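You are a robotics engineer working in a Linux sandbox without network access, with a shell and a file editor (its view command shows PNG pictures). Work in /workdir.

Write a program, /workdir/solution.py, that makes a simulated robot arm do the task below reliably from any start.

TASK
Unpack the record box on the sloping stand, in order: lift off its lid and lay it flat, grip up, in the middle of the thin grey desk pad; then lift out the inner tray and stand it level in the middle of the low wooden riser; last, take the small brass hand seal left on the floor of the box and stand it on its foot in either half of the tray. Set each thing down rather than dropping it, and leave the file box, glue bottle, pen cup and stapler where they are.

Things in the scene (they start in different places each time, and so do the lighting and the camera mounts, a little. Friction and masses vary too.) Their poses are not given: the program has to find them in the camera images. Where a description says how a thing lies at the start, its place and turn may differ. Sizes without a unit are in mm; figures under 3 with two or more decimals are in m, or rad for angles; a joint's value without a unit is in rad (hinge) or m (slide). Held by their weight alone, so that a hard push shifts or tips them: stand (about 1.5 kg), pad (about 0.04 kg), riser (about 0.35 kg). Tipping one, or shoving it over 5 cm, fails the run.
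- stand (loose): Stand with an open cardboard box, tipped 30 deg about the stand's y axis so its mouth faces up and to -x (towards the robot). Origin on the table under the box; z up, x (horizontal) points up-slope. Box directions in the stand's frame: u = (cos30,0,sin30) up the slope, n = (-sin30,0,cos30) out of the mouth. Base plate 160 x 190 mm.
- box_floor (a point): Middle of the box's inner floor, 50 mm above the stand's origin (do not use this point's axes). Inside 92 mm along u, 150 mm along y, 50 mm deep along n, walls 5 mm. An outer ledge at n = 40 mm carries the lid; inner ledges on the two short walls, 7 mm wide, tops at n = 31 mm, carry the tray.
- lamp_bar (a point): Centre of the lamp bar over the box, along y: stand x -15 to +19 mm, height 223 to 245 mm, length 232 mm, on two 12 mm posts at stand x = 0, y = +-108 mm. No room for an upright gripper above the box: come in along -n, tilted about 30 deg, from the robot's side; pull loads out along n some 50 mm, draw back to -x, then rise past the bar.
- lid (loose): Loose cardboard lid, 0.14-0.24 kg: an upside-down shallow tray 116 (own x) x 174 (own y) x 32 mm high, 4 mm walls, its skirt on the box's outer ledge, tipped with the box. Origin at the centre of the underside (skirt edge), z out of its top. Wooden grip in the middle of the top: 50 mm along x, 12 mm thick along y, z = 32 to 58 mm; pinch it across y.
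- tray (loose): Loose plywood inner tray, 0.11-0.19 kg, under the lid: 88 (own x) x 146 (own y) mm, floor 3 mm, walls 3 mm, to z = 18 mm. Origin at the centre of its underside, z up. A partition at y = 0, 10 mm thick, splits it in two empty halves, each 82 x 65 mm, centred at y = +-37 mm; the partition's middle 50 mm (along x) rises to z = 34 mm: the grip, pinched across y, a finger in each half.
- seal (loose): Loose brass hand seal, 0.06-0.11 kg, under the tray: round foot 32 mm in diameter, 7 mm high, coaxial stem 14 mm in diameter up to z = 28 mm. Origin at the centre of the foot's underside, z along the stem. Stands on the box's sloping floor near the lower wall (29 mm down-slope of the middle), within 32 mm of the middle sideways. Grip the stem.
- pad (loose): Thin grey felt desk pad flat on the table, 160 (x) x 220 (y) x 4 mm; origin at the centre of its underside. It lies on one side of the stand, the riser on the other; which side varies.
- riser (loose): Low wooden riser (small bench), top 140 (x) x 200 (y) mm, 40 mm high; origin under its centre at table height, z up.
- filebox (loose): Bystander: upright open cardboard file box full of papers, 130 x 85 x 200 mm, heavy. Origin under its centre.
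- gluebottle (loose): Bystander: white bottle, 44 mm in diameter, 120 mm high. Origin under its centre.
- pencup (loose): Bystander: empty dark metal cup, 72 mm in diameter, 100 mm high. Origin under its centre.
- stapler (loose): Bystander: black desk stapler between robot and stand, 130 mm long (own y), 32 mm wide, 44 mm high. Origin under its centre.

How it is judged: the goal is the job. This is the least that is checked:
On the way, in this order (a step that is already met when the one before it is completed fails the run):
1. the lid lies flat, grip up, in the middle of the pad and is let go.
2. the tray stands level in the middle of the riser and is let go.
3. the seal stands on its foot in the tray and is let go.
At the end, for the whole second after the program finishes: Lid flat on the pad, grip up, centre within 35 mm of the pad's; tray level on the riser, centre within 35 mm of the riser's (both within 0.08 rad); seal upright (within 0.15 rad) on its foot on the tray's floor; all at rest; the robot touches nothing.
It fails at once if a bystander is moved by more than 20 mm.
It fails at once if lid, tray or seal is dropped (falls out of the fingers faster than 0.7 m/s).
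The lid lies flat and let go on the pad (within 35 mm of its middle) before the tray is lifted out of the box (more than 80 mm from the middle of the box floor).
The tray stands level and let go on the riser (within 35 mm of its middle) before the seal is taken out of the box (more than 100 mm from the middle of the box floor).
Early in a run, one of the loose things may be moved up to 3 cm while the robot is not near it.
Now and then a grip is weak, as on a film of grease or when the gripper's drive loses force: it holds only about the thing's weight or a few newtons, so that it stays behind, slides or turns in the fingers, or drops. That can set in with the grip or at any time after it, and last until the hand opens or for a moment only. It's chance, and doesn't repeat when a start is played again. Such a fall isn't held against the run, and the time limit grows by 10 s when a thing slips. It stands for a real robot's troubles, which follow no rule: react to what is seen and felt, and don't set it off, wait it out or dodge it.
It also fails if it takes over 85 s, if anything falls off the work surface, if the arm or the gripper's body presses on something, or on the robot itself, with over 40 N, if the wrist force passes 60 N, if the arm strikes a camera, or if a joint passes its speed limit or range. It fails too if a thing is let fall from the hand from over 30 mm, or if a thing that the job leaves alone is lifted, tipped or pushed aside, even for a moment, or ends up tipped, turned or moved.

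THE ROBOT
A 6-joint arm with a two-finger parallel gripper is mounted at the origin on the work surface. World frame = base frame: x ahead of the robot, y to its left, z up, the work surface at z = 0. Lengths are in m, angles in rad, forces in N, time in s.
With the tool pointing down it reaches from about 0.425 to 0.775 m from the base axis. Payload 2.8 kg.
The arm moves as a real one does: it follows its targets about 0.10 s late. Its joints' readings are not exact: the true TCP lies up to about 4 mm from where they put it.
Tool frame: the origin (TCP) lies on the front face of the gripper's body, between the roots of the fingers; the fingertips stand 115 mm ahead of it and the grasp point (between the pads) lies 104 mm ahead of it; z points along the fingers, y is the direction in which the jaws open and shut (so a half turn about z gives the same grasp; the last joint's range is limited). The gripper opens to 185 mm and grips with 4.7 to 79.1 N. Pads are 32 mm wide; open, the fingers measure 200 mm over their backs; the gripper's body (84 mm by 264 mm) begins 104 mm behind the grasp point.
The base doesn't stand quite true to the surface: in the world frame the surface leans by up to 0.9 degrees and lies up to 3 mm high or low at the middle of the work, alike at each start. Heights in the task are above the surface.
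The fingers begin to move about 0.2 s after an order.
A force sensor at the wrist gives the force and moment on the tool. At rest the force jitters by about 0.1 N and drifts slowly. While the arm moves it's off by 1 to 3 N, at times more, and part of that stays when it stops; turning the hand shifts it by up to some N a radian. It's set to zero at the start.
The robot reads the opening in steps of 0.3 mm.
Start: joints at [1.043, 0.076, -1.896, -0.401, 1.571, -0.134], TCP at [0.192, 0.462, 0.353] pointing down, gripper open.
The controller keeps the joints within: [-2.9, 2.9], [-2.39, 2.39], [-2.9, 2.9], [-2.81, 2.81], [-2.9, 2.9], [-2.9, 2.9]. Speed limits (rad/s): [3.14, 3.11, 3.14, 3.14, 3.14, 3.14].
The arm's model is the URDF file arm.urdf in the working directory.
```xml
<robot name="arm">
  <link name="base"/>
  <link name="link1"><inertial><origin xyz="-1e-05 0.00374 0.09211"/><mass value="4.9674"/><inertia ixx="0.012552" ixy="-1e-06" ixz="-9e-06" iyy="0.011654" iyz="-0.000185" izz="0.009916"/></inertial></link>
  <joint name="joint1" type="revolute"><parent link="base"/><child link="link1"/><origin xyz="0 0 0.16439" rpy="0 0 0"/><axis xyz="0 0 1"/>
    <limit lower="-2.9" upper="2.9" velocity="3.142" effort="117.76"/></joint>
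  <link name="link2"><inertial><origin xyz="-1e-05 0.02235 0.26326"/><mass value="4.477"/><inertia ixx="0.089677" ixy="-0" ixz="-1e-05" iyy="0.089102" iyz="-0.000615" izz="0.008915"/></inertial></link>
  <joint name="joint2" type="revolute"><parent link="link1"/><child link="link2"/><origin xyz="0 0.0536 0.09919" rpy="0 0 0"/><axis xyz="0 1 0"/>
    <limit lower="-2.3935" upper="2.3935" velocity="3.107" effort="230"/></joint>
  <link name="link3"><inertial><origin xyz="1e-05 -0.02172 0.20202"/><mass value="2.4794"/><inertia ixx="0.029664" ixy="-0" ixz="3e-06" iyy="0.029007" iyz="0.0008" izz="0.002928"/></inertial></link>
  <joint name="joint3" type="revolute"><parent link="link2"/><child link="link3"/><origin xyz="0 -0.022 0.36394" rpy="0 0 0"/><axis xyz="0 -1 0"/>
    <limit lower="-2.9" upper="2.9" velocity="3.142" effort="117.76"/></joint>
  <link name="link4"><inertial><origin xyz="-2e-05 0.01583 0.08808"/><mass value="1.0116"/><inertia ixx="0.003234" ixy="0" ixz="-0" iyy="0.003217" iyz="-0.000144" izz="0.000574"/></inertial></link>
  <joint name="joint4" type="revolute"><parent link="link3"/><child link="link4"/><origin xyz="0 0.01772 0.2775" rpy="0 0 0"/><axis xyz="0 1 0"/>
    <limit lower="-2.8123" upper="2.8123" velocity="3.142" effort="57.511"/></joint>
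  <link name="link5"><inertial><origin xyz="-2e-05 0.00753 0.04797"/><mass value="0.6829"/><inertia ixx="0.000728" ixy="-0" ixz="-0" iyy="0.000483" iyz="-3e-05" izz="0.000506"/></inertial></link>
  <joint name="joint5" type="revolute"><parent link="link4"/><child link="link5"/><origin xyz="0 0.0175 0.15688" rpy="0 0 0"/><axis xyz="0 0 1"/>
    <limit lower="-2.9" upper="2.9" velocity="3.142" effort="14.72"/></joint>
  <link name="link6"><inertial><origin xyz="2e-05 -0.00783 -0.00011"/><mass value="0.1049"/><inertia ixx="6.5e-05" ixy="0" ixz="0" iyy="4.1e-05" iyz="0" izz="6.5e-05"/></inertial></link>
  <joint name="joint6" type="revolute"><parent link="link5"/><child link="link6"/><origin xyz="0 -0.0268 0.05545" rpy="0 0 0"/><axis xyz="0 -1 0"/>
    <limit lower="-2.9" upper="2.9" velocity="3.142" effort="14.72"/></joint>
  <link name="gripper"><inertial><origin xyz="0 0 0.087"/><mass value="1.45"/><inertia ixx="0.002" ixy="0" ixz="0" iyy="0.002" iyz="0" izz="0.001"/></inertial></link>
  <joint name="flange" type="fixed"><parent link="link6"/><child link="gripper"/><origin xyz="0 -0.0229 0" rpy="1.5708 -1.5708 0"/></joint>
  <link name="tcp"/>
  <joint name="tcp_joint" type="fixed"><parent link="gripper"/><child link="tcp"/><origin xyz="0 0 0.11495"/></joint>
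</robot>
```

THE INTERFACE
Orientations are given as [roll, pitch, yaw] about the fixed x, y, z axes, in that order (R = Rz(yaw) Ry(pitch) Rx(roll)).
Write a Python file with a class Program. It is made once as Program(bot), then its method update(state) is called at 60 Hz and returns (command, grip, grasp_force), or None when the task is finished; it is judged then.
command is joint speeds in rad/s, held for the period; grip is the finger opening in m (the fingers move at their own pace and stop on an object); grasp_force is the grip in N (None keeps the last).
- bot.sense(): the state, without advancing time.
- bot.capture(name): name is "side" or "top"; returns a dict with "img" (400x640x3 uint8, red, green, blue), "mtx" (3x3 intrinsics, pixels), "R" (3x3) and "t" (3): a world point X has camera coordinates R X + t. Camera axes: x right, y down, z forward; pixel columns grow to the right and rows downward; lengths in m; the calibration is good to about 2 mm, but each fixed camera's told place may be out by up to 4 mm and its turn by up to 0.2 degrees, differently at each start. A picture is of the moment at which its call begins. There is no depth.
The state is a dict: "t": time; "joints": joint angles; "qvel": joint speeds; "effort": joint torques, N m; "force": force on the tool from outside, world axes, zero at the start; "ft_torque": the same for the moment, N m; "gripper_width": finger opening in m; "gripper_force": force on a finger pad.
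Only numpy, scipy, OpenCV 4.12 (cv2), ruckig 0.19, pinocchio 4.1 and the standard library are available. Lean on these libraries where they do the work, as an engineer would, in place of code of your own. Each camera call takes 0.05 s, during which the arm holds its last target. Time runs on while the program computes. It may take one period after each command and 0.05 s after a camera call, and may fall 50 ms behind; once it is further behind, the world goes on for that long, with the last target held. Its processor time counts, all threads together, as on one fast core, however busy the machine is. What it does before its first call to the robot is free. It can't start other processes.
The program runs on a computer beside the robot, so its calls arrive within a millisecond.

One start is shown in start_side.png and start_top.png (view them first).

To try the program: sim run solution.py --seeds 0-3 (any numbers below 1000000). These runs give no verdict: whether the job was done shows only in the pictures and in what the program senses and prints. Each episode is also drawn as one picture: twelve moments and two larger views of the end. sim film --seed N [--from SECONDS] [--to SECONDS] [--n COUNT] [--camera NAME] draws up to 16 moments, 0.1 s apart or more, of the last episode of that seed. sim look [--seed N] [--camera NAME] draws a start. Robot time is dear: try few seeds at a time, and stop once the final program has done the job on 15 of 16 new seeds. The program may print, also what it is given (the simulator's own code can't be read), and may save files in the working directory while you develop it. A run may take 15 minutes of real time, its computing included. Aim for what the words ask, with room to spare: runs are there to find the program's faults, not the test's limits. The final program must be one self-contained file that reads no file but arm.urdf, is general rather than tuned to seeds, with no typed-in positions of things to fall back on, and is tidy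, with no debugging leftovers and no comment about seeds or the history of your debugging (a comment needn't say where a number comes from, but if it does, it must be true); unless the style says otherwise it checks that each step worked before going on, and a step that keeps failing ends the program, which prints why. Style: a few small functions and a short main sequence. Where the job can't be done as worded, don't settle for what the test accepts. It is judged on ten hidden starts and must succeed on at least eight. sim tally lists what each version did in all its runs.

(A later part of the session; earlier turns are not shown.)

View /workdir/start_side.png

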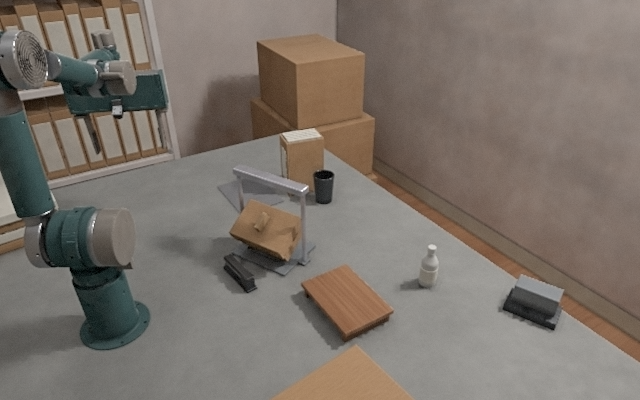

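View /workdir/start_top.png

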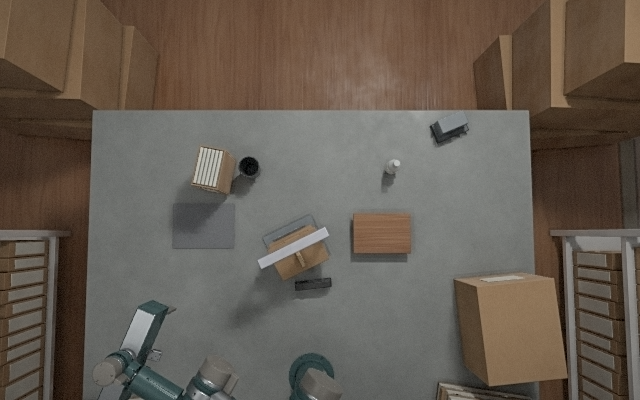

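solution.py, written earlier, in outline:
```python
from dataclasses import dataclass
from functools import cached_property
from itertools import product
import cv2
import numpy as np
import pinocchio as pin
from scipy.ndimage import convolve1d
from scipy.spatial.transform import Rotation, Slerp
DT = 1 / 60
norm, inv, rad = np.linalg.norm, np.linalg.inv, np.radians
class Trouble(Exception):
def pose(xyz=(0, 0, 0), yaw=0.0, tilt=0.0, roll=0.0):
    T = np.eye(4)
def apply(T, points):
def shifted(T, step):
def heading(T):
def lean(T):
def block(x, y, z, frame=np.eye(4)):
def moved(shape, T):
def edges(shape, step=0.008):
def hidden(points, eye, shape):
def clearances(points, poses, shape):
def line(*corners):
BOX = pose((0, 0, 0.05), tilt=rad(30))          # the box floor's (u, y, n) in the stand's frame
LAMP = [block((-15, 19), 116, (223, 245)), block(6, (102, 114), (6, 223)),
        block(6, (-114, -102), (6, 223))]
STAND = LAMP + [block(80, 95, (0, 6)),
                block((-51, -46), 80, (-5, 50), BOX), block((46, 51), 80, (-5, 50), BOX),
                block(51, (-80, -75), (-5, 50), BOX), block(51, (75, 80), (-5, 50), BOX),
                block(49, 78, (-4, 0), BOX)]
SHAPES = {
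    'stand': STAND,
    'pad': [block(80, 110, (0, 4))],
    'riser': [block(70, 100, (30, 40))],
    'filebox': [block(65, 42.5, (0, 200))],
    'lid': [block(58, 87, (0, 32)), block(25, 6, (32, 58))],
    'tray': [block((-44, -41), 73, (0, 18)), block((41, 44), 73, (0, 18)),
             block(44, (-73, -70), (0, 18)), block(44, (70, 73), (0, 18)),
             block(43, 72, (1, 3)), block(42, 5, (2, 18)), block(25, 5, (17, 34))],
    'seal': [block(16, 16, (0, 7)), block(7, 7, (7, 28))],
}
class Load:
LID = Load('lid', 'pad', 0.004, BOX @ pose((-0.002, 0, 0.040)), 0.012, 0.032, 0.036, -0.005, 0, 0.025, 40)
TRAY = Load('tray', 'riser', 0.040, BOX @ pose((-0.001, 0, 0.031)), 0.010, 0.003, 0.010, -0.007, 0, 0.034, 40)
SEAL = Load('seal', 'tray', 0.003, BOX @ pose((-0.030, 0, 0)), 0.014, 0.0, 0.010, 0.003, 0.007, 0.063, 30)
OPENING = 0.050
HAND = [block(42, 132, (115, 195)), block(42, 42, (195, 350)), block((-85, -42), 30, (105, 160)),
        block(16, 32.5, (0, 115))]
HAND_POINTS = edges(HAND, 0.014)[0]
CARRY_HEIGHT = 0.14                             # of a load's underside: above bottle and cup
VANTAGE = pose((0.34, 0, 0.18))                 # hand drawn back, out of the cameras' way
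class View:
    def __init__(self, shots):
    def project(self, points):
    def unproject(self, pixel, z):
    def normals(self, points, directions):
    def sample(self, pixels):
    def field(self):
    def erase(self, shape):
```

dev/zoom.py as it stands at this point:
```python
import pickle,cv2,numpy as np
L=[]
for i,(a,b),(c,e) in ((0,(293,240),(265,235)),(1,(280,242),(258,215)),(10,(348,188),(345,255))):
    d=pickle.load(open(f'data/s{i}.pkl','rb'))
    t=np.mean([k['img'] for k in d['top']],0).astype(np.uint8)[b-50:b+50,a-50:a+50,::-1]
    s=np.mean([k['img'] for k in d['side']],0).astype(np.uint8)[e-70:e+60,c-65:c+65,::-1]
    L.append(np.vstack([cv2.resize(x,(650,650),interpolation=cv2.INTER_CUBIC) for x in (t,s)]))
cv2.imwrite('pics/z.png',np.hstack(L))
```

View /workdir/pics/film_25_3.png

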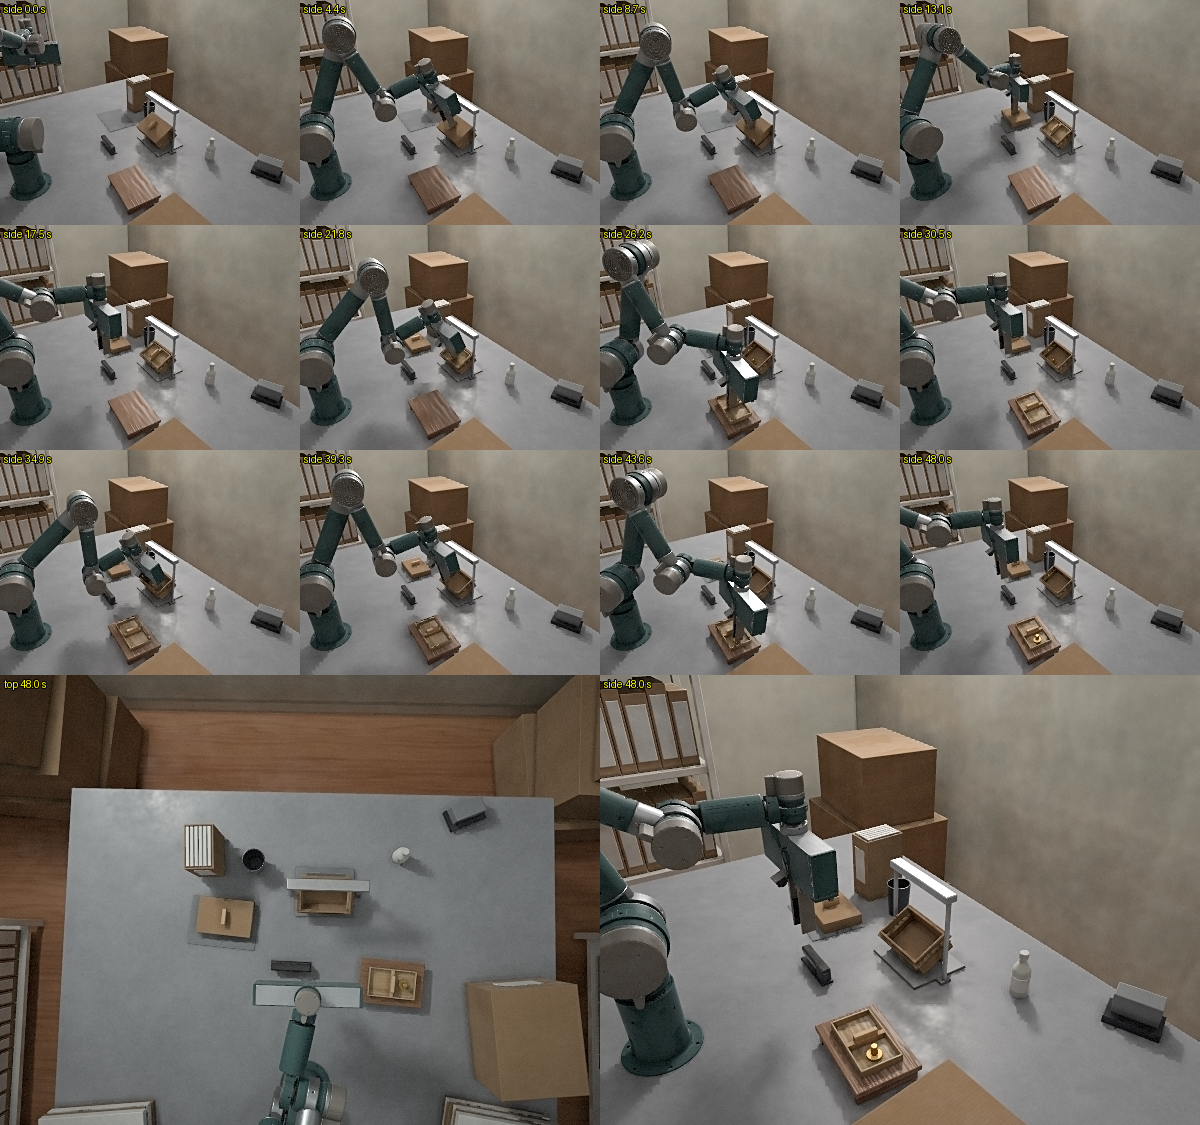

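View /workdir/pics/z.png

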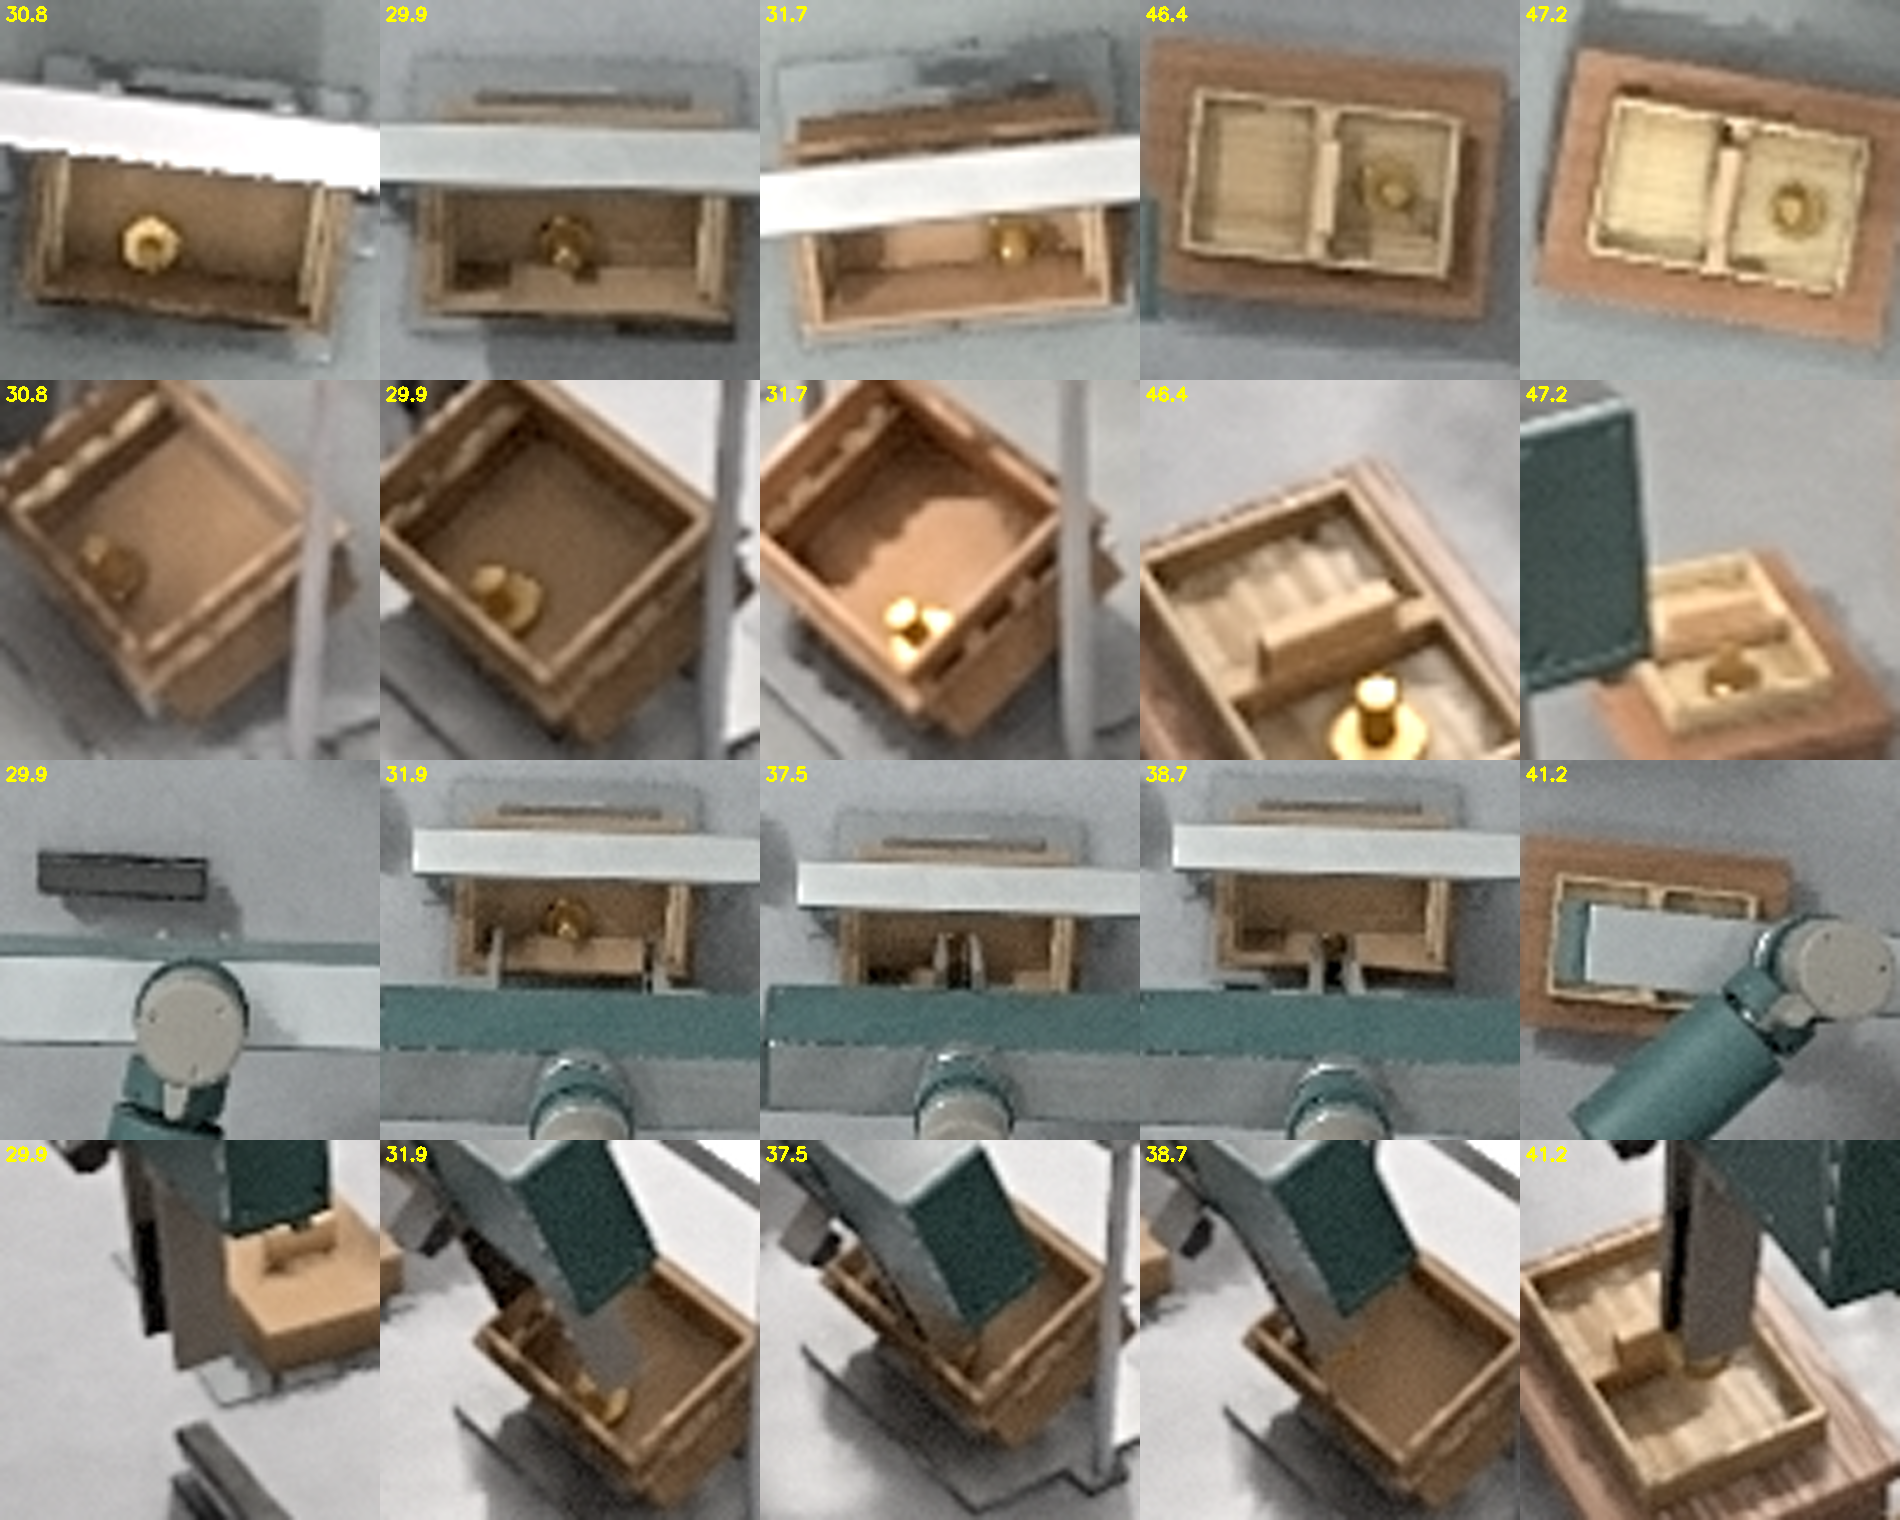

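```bash
cd /workdir; cat > dev/rep.py <<'E'
import sys,pickle,time; sys.path.insert(0,'.'); sys.path.insert(0,'dev')
from solution import *
np.set_printoptions(precision=3, suppress=True, linewidth=220)
def fmt(a): return '%s%s' % ((a[:3, 3] * 1000).round(1), np.degrees(pin.rpy.matrixToRpy(a[:3, :3].copy())).round(1))
def looks(seed):
    rec,shots,notes=pickle.load(open(f'data/run{seed}.pkl','rb'))
    class B:
        def sense(s): return rec[0][0]
    arm=Arm(B()); G={}; hold={r[0]['t']:r[4] for r in rec}
    for name,st,k,poses in shots: G.setdefault(st['t'],{}).setdefault(name,[]).append((st,k,poses))
    for t,g in G.items():
        sc=Scene(None,arm); arm.state=g['top'][0][0]; sc.poses=dict(g['top'][0][2]); sc.views=[View([k for _,k,_ in g[n]]) for n in('top','side') if n in g]
        yield t,sc,hold.get(t,''),notes
def draw(v,shape,T,others=[],S=6,R=40):
    P,_=edges(shape,.004); p=apply(T,P); p=p[~hidden(p,v.eye,moved(shape,T)+others)]; uv=v.project(p)
    c=np.round(v.project(apply(T,P).mean(0))).astype(int)
    im=cv2.getRectSubPix(np.clip(v.rgb[...,::-1]*1.3,0,255).astype(np.uint8),(2*R+1,2*R+1),(float(c[0]),float(c[1]))); im=cv2.resize(im,None,fx=S,fy=S,interpolation=cv2.INTER_CUBIC)
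    for q in (uv-c+R+.5)*S-.5: cv2.circle(im,tuple(np.round(q).astype(int)),1,(0,255,0),-1)
    return im
E
cat > dev/t3.py <<'E'
from rep import *
ims=[];bs=[]
for seed in (0,3,4):
    for t,sc,hold,notes in looks(seed):
        if hold in('lid','tray'):
            L={'lid':LID,'tray':TRAY}[hold]
            g=[a for tt,a in notes if a[0]=='grasp' and tt<t][-1]
            tilt=g[1] if seed==0 else g[2]
            T=sc.arm.hand()@inv(pose((L.reach,0,L.tips),tilt=rad(tilt)))
            r=[]
            for d in (0,-15,15):
                s,F=sc.best_fit(hold,[T@pose((0,0,L.tips+.01),tilt=rad(d))@pose((0,0,-L.tips-.01))],[.006,.006,.006,.02,.2,.02]); r.append('%.2f %s'%(s,fmt(inv(T)@F)))
            print(seed,'%.1f'%t,hold,*r)
        elif t>2 and norm(sc.arm.hand()[:3,3]-VANTAGE[:3,3])<.01:
            for nm,sh in(('lamp',LAMP),('lamp+plate',STAND[:4]),('all',STAND),('ledge',STAND+[block(58,87,(36,40),BOX)])):
                s,F=sc.best_fit('stand',[sc.poses['stand']],STANDING,sh,['lid','tray','seal']); print('    ',seed,'%.1f'%t,nm,'%.2f'%s,fmt(F))
            if 25<t<35: ims.append(np.vstack([draw(v,STAND,F) for v in sc.views]))
            if t>25:
                c=sc.poses['stand' if t<35 else 'tray'][:3,3]+[0,0,.02]
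                bs.append(np.vstack([cv2.resize(cv2.getRectSubPix(np.clip((v.img[...,2]-v.img[...,1])*120,0,255).astype(np.uint8),(61,61),tuple(map(float,v.project(c)))),(243,243),interpolation=cv2.INTER_NEAREST) for v in sc.views]))
B=cv2.cvtColor(np.hstack(bs+[bs[0]*0]),cv2.COLOR_GRAY2BGR)
cv2.imwrite('pics/z.png',np.vstack([np.hstack(ims),B]))
E
OMP_NUM_THREADS=1 python3 dev/t3.py
```

View /workdir/pics/z.png

```text
     0 3.0 lamp 0.58 [485.   64.5  -1.5][0.  0.2 5.1]
     0 3.0 lamp+plate 0.54 [483.3  61.9   0. ][0.1 0.4 5.2]
     0 3.0 all 0.44 [481.1  58.6   4. ][0.  0.5 5.8]
     0 3.0 ledge 0.44 [481.1  57.    4. ][0.1 0.5 5.2]
0 8.3 lid 0.81 [-4.7 -1.  -0.5][-0.  -0.4 -0.4] 0.81 [-7.1 -1.3 -0.6][-0.5  0.2 -0.3] 0.75 [ 0.5 -0.8  1.5][ 1.4 -6.9 -0.9]
0 9.2 lid 0.81 [-4.8 -0.5 -0.7][-0.1  0.1 -0.6] 0.81 [-7.8 -1.1  0.1][-0.3  0.9 -0.5] 0.67 [ 1.  -0.6  1.2][ 1.3 -6.8 -0.7]
0 12.1 lid 0.76 [-0.8 -0.2 -3.2][-0.5 -0.2 -0.2] 0.75 [-4.7 -1.5 -1.8][-0.1  0.7 -0.1] 0.77 [ 3.5  0.9 -3.3][-0.6 -1.3 -0.2]
     0 17.9 lamp 0.57 [480.3  63.5  -2. ][0.1 0.4 5. ]
     0 17.9 lamp+plate 0.61 [478.8  62.2  -1.9][0.2 0.3 5. ]
     0 17.9 all 0.58 [479.7  62.5  -2.6][0.1 0.3 5.2]
     0 17.9 ledge 0.63 [478.4  60.8  -0.7][0.2 0.4 5.2]
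0 22.6 tray 0.60 [-1.  -4.1  0.9][-0.4 -0.5  1.9] 0.54 [-4.3 -5.3 -1.2][-0.5  8.  -0.4] 0.64 [ 2.3 -4.4  1.5][ 0.5 -5.8 -0.6]
0 23.5 tray 0.68 [-2.7 -0.1 -3.1][-0.5  0.9 -1.3] 0.67 [-4.4 -0.4 -3. ][-1.1  2.4 -1.1] 0.54 [ 1.6 -1.8 -0.1][ 0.9 -6.2  0.9]
0 26.6 tray 0.71 [-2.1  1.4 -4.9][-0.1  1.1 -0.2] 0.48 [-1.9 -0.  -1.8][-0.9 13.5  0.2] 0.69 [-0.2  2.3 -5.8][ 0.2 -0.5 -0.4]
     0 31.7 lamp 0.60 [479.   64.7  -3.2][0.1 0.3 4.8]
     0 31.7 lamp+plate 0.60 [477.8  63.2  -3.2][0.2 0.2 4.8]
     0 31.7 all 0.62 [478.   62.5  -2.8][0.1 0.3 5.4]
     0 31.7 ledge 0.65 [477.2  61.7  -2.2][0.2 0.3 5. ]
     3 3.0 lamp 0.52 [624.1 -46.9  -3.7][-0.1  0.  -0.4]
     3 3.0 lamp+plate 0.50 [624.  -49.1  -1.7][-0.2  0.2 -0.7]
     3 3.0 all 0.44 [621.7 -51.2   2.1][-0.2  0.4 -0.8]
     3 3.0 ledge 0.45 [620.5 -53.    3. ][-0.2  0.2 -1. ]
3 8.1 lid 0.76 [-2.8 -2.6 -0.7][ 0.  -3.5 -1.1] 0.75 [-6.2 -2.9  1.3][ 0.7 -2.6 -1.2] 0.70 [ 2.1 -2.9  1.7][ 0.9 -9.2 -1. ]
3 9.0 lid 0.71 [-3.4 -3.  -0.3][ 0.1 -2.  -0.6] 0.72 [-6.5 -3.2  1.2][ 0.5 -0.8 -0.6] 0.67 [-0.3 -2.9  0. ][ 0.4 -4.1 -0.4]
3 11.5 lid 0.83 [ 1.1 -2.7 -4.9][-0.7  0.2 -0.1] 0.78 [-2.1 -3.1 -3.5][-0.2  0.7 -0.2] 0.83 [ 4.  -3.1 -4.6][-0.9 -0.5 -0.3]
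     3 16.9 lamp 0.56 [621.9 -47.8  -4.3][-0.1  0.2 -0.4]
     3 16.9 lamp+plate 0.56 [623.  -47.   -4.3][-0.1  0.3 -0.4]
     3 16.9 all 0.55 [622.2 -48.3  -3. ][-0.1  0.4 -0.3]
     3 16.9 ledge 0.59 [622.  -49.   -3.6][-0.   0.4 -0.2]
3 21.9 tray 0.59 [-2.9 -3.4 -1.9][-0.7  5.1  1.2] 0.52 [-4.2 -3.7 -1.2][-0.  10.1 -0.3] 0.70 [ 3.4 -2.3 -1.2][ 0.3 -8.3 -0.2]
3 22.9 tray 0.63 [-3.2 -3.5 -0.9][-0.8 -0.7 -1.9] 0.60 [-4.1 -3.7 -0. ][-0.1  4.  -0.7] 0.65 [ 0.1 -3.8  0.1][-0.6 -2.1  0. ]
3 25.2 tray 0.67 [-2.4 -0.4 -3.4][-0.6  1.3 -0.8] 0.45 [-3.9 -1.2 -2.8][-0.7 11.8  0.6] 0.65 [-1.9 -2.  -1.9][-0.9 -0.5 -0.8]
     3 29.9 lamp 0.59 [621.  -47.2  -5.4][-0.1  0.3 -0.4]
     3 29.9 lamp+plate 0.58 [621.7 -46.7  -5.8][-0.1  0.3 -0.3]
     3 29.9 all 0.62 [621.9 -47.   -4.2][-0.1  0.4 -0.4]
     3 29.9 ledge 0.64 [621.6 -47.4  -4.5][-0.1  0.4 -0.4]
     3 46.4 lamp 0.57 [620.9 -46.7  -5.8][-0.1  0.3 -0.5]
     3 46.4 lamp+plate 0.57 [621.6 -46.9  -5.7][-0.1  0.4 -0.4]
     3 46.4 all 0.60 [621.4 -47.7  -3.9][-0.2  0.5 -0.6]
     3 46.4 ledge 0.62 [621.2 -48.1  -4.3][-0.2  0.4 -0.7]
     4 2.9 lamp 0.53 [697.  -25.6  -2.9][ 0.1  0.  -6.1]
     4 2.9 lamp+plate 0.56 [697.1 -27.5  -2.3][ 0.1  0.4 -6.2]
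     4 2.9 all 0.47 [694.6 -30.7   0.7][ 0.2  0.4 -5.8]
     4 2.9 ledge 0.49 [694.6 -31.5   0.4][ 0.2  0.3 -6.1]
4 8.5 lid 0.77 [-1.3 -1.2  0.4][ 0.6 -1.1 -0.1] 0.78 [-4.7 -1.   1. ][ 1.1  0.5 -0.1] 0.71 [ 3.3 -2.1  2.3][ 0.  -5.4 -0.3]
4 9.4 lid 0.76 [-2.5 -2.1  0.7][ 0.3  0.2 -0.1] 0.75 [-5.7 -2.   1.7][ 1.   1.3 -0.2] 0.68 [ 3.7 -1.9  3.3][ 0.4 -8.8 -0.2]
4 11.8 lid 0.71 [-1.2  0.8 -2.4][ 0.   0.4 -0.2] 0.70 [-3.1  0.2 -1.3][-0.2  1.  -0.1] 0.72 [ 0.5  1.4 -2.3][ 0.2  0.1 -0.3]
     4 17.3 lamp 0.52 [695.1 -26.2  -4.6][ 0.2  0.1 -6.2]
     4 17.3 lamp+plate 0.52 [695.3 -28.4  -3. ][ 0.2  0.5 -6.2]
     4 17.3 all 0.55 [694.7 -30.2  -2.5][ 0.3  0.5 -6. ]
     4 17.3 ledge 0.56 [694.9 -30.2  -3. ][ 0.4  0.5 -6.2]
4 22.5 tray 0.67 [-3.4 -3.1 -1.6][ 0.7 -4.2  0.6] 0.66 [-4.8 -1.9 -0.8][ 2.6  0.3 -1.7] 0.64 [-0.8 -3.9 -2.2][-0.6 -7.8  1. ]
4 23.4 tray 0.72 [-1.3 -0.9 -0.5][ 1.4 -2.9 -0.8] 0.74 [-2.2  0.  -0.7][ 2.1 -2.6 -0.7] 0.66 [-0.1 -1.3 -3.5][-1.6 -6.1  0.7]
4 25.7 tray 0.76 [-0.4  0.  -2.5][-1.3  1.4  0. ] 0.75 [-1.6  0.4 -1.7][-0.6  1.8  0.1] 0.75 [ 0.9 -1.2 -2.5][-2.   0.5 -0.6]
     4 30.8 lamp 0.52 [693.5 -27.5  -4.7][ 0.3  0.5 -6.3]
     4 30.8 lamp+plate 0.53 [693.4 -29.3  -3.2][ 0.3  0.7 -6.3]
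     4 30.8 all 0.57 [693.8 -29.4  -3.1][ 0.3  0.7 -6.1]
     4 30.8 ledge 0.59 [693.8 -29.5  -3.5][ 0.4  0.7 -6.3]
     4 47.2 lamp 0.51 [693.3 -27.2  -4.6][ 0.3  0.7 -6.4]
     4 47.2 lamp+plate 0.54 [692.6 -29.2  -3.7][ 0.3  0.8 -6.3]
     4 47.2 all 0.56 [692.2 -30.1  -3. ][ 0.3  0.9 -6.1]
     4 47.2 ledge 0.58 [692.1 -30.3  -3.3][ 0.4  0.8 -6.3]
```

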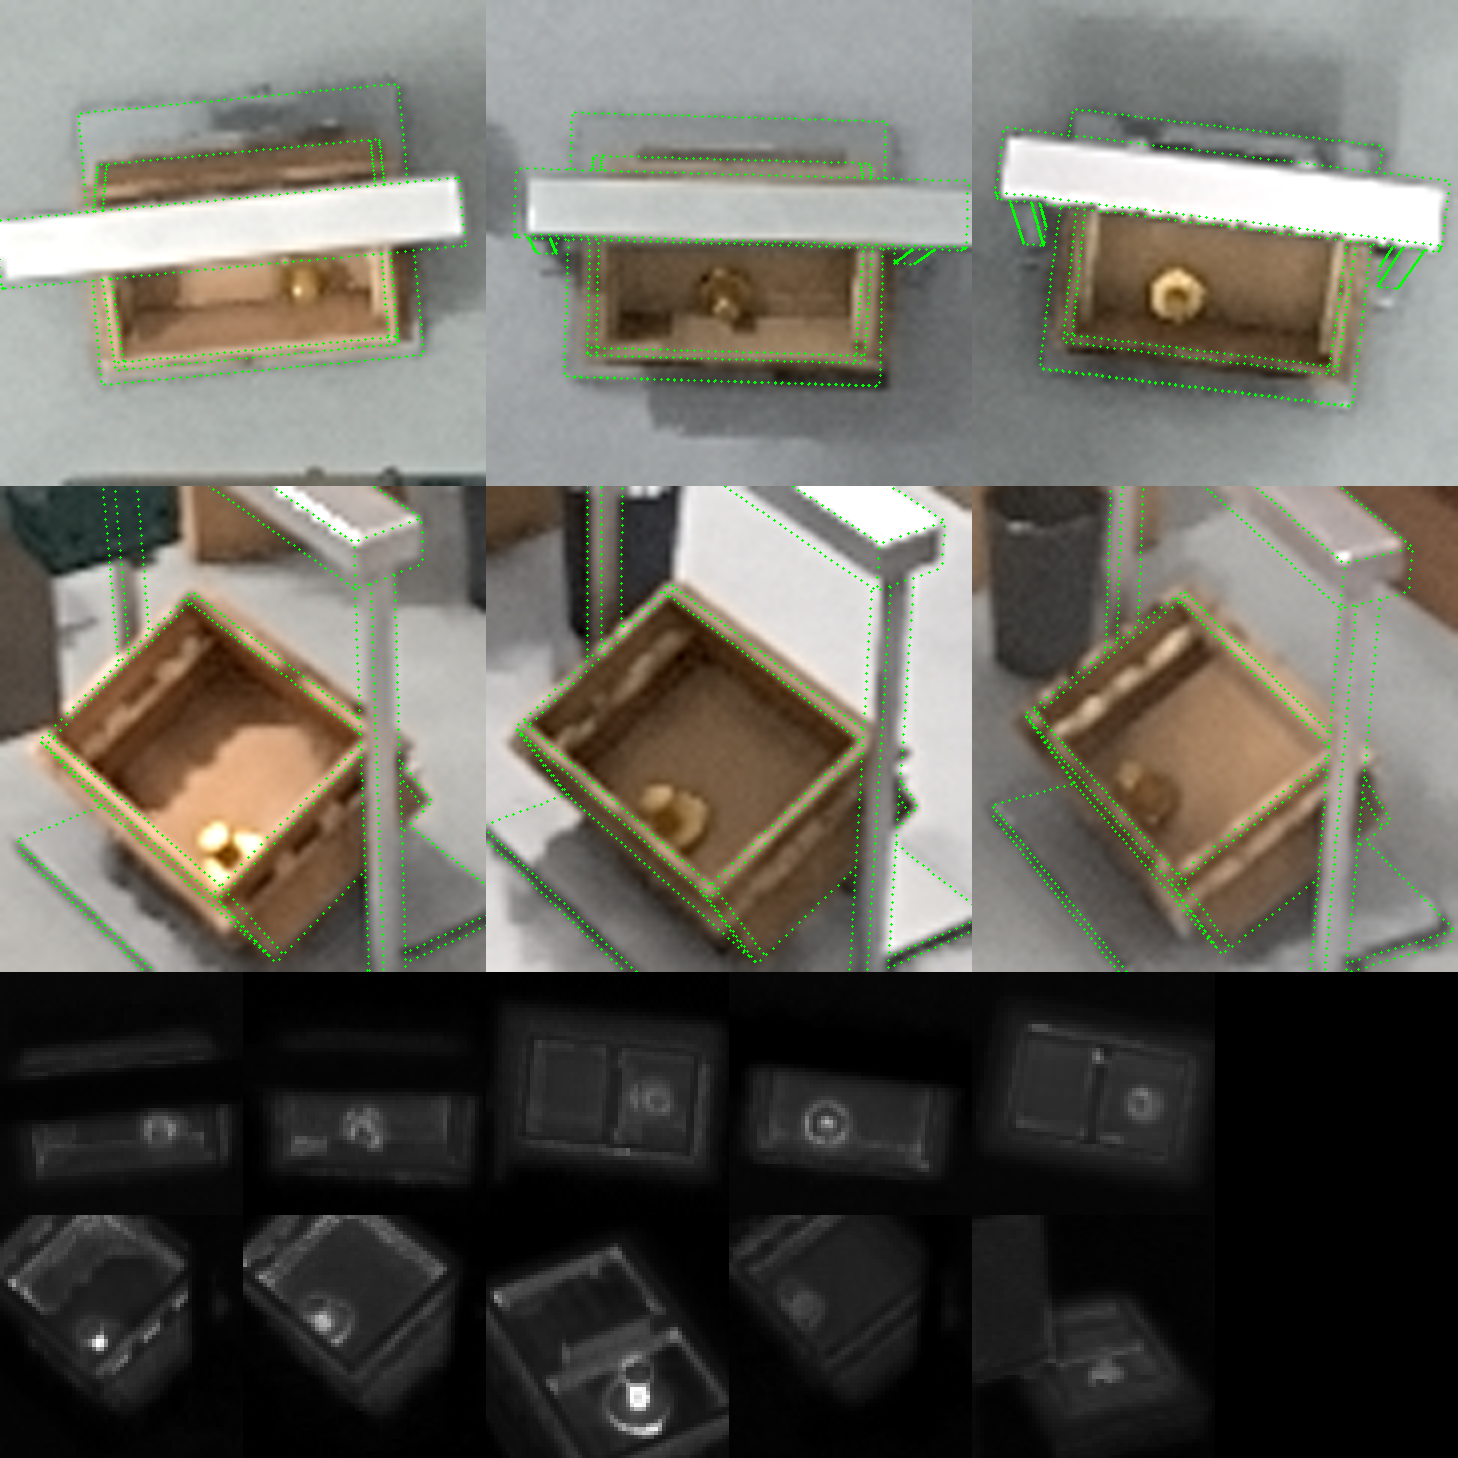

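```bash
cd /workdir; cat > dev/t4.py <<'E'
from rep import *
rows=[[],[],[]]
for seed in (0,3,4):
    for t,sc,hold,notes in looks(seed):
        if t>25 and norm(sc.arm.hand()[:3,3]-VANTAGE[:3,3])<.01:
            c=sc.poses['stand' if t<35 else 'tray'][:3,3]+[0,0,.02]
            for r,(sig,w,lin) in enumerate(((1.5,(-1,3,-2),0),(1.5,(0,2,-2),0),(1.5,(-1,3,-2),1))):
                def m(v):
                    g=cv2.GaussianBlur(v.rgb,(0,0),sig)
                    return cv2.transform(g,np.float32([w]))/100 if lin else cv2.transform(cv2.log(g+10),np.float32([w]))
                rows[r].append(np.vstack([cv2.resize(cv2.getRectSubPix(np.clip(m(v)*170,0,255).astype(np.uint8),(61,61),tuple(map(float,v.project(c)))),(243,243),interpolation=cv2.INTER_NEAREST) for v in sc.views]))
cv2.imwrite('pics/z.png',cv2.applyColorMap(np.vstack([np.hstack(r) for r in rows]),cv2.COLORMAP_TURBO))
E
OMP_NUM_THREADS=1 python3 dev/t4.py
```

View /workdir/pics/z.png

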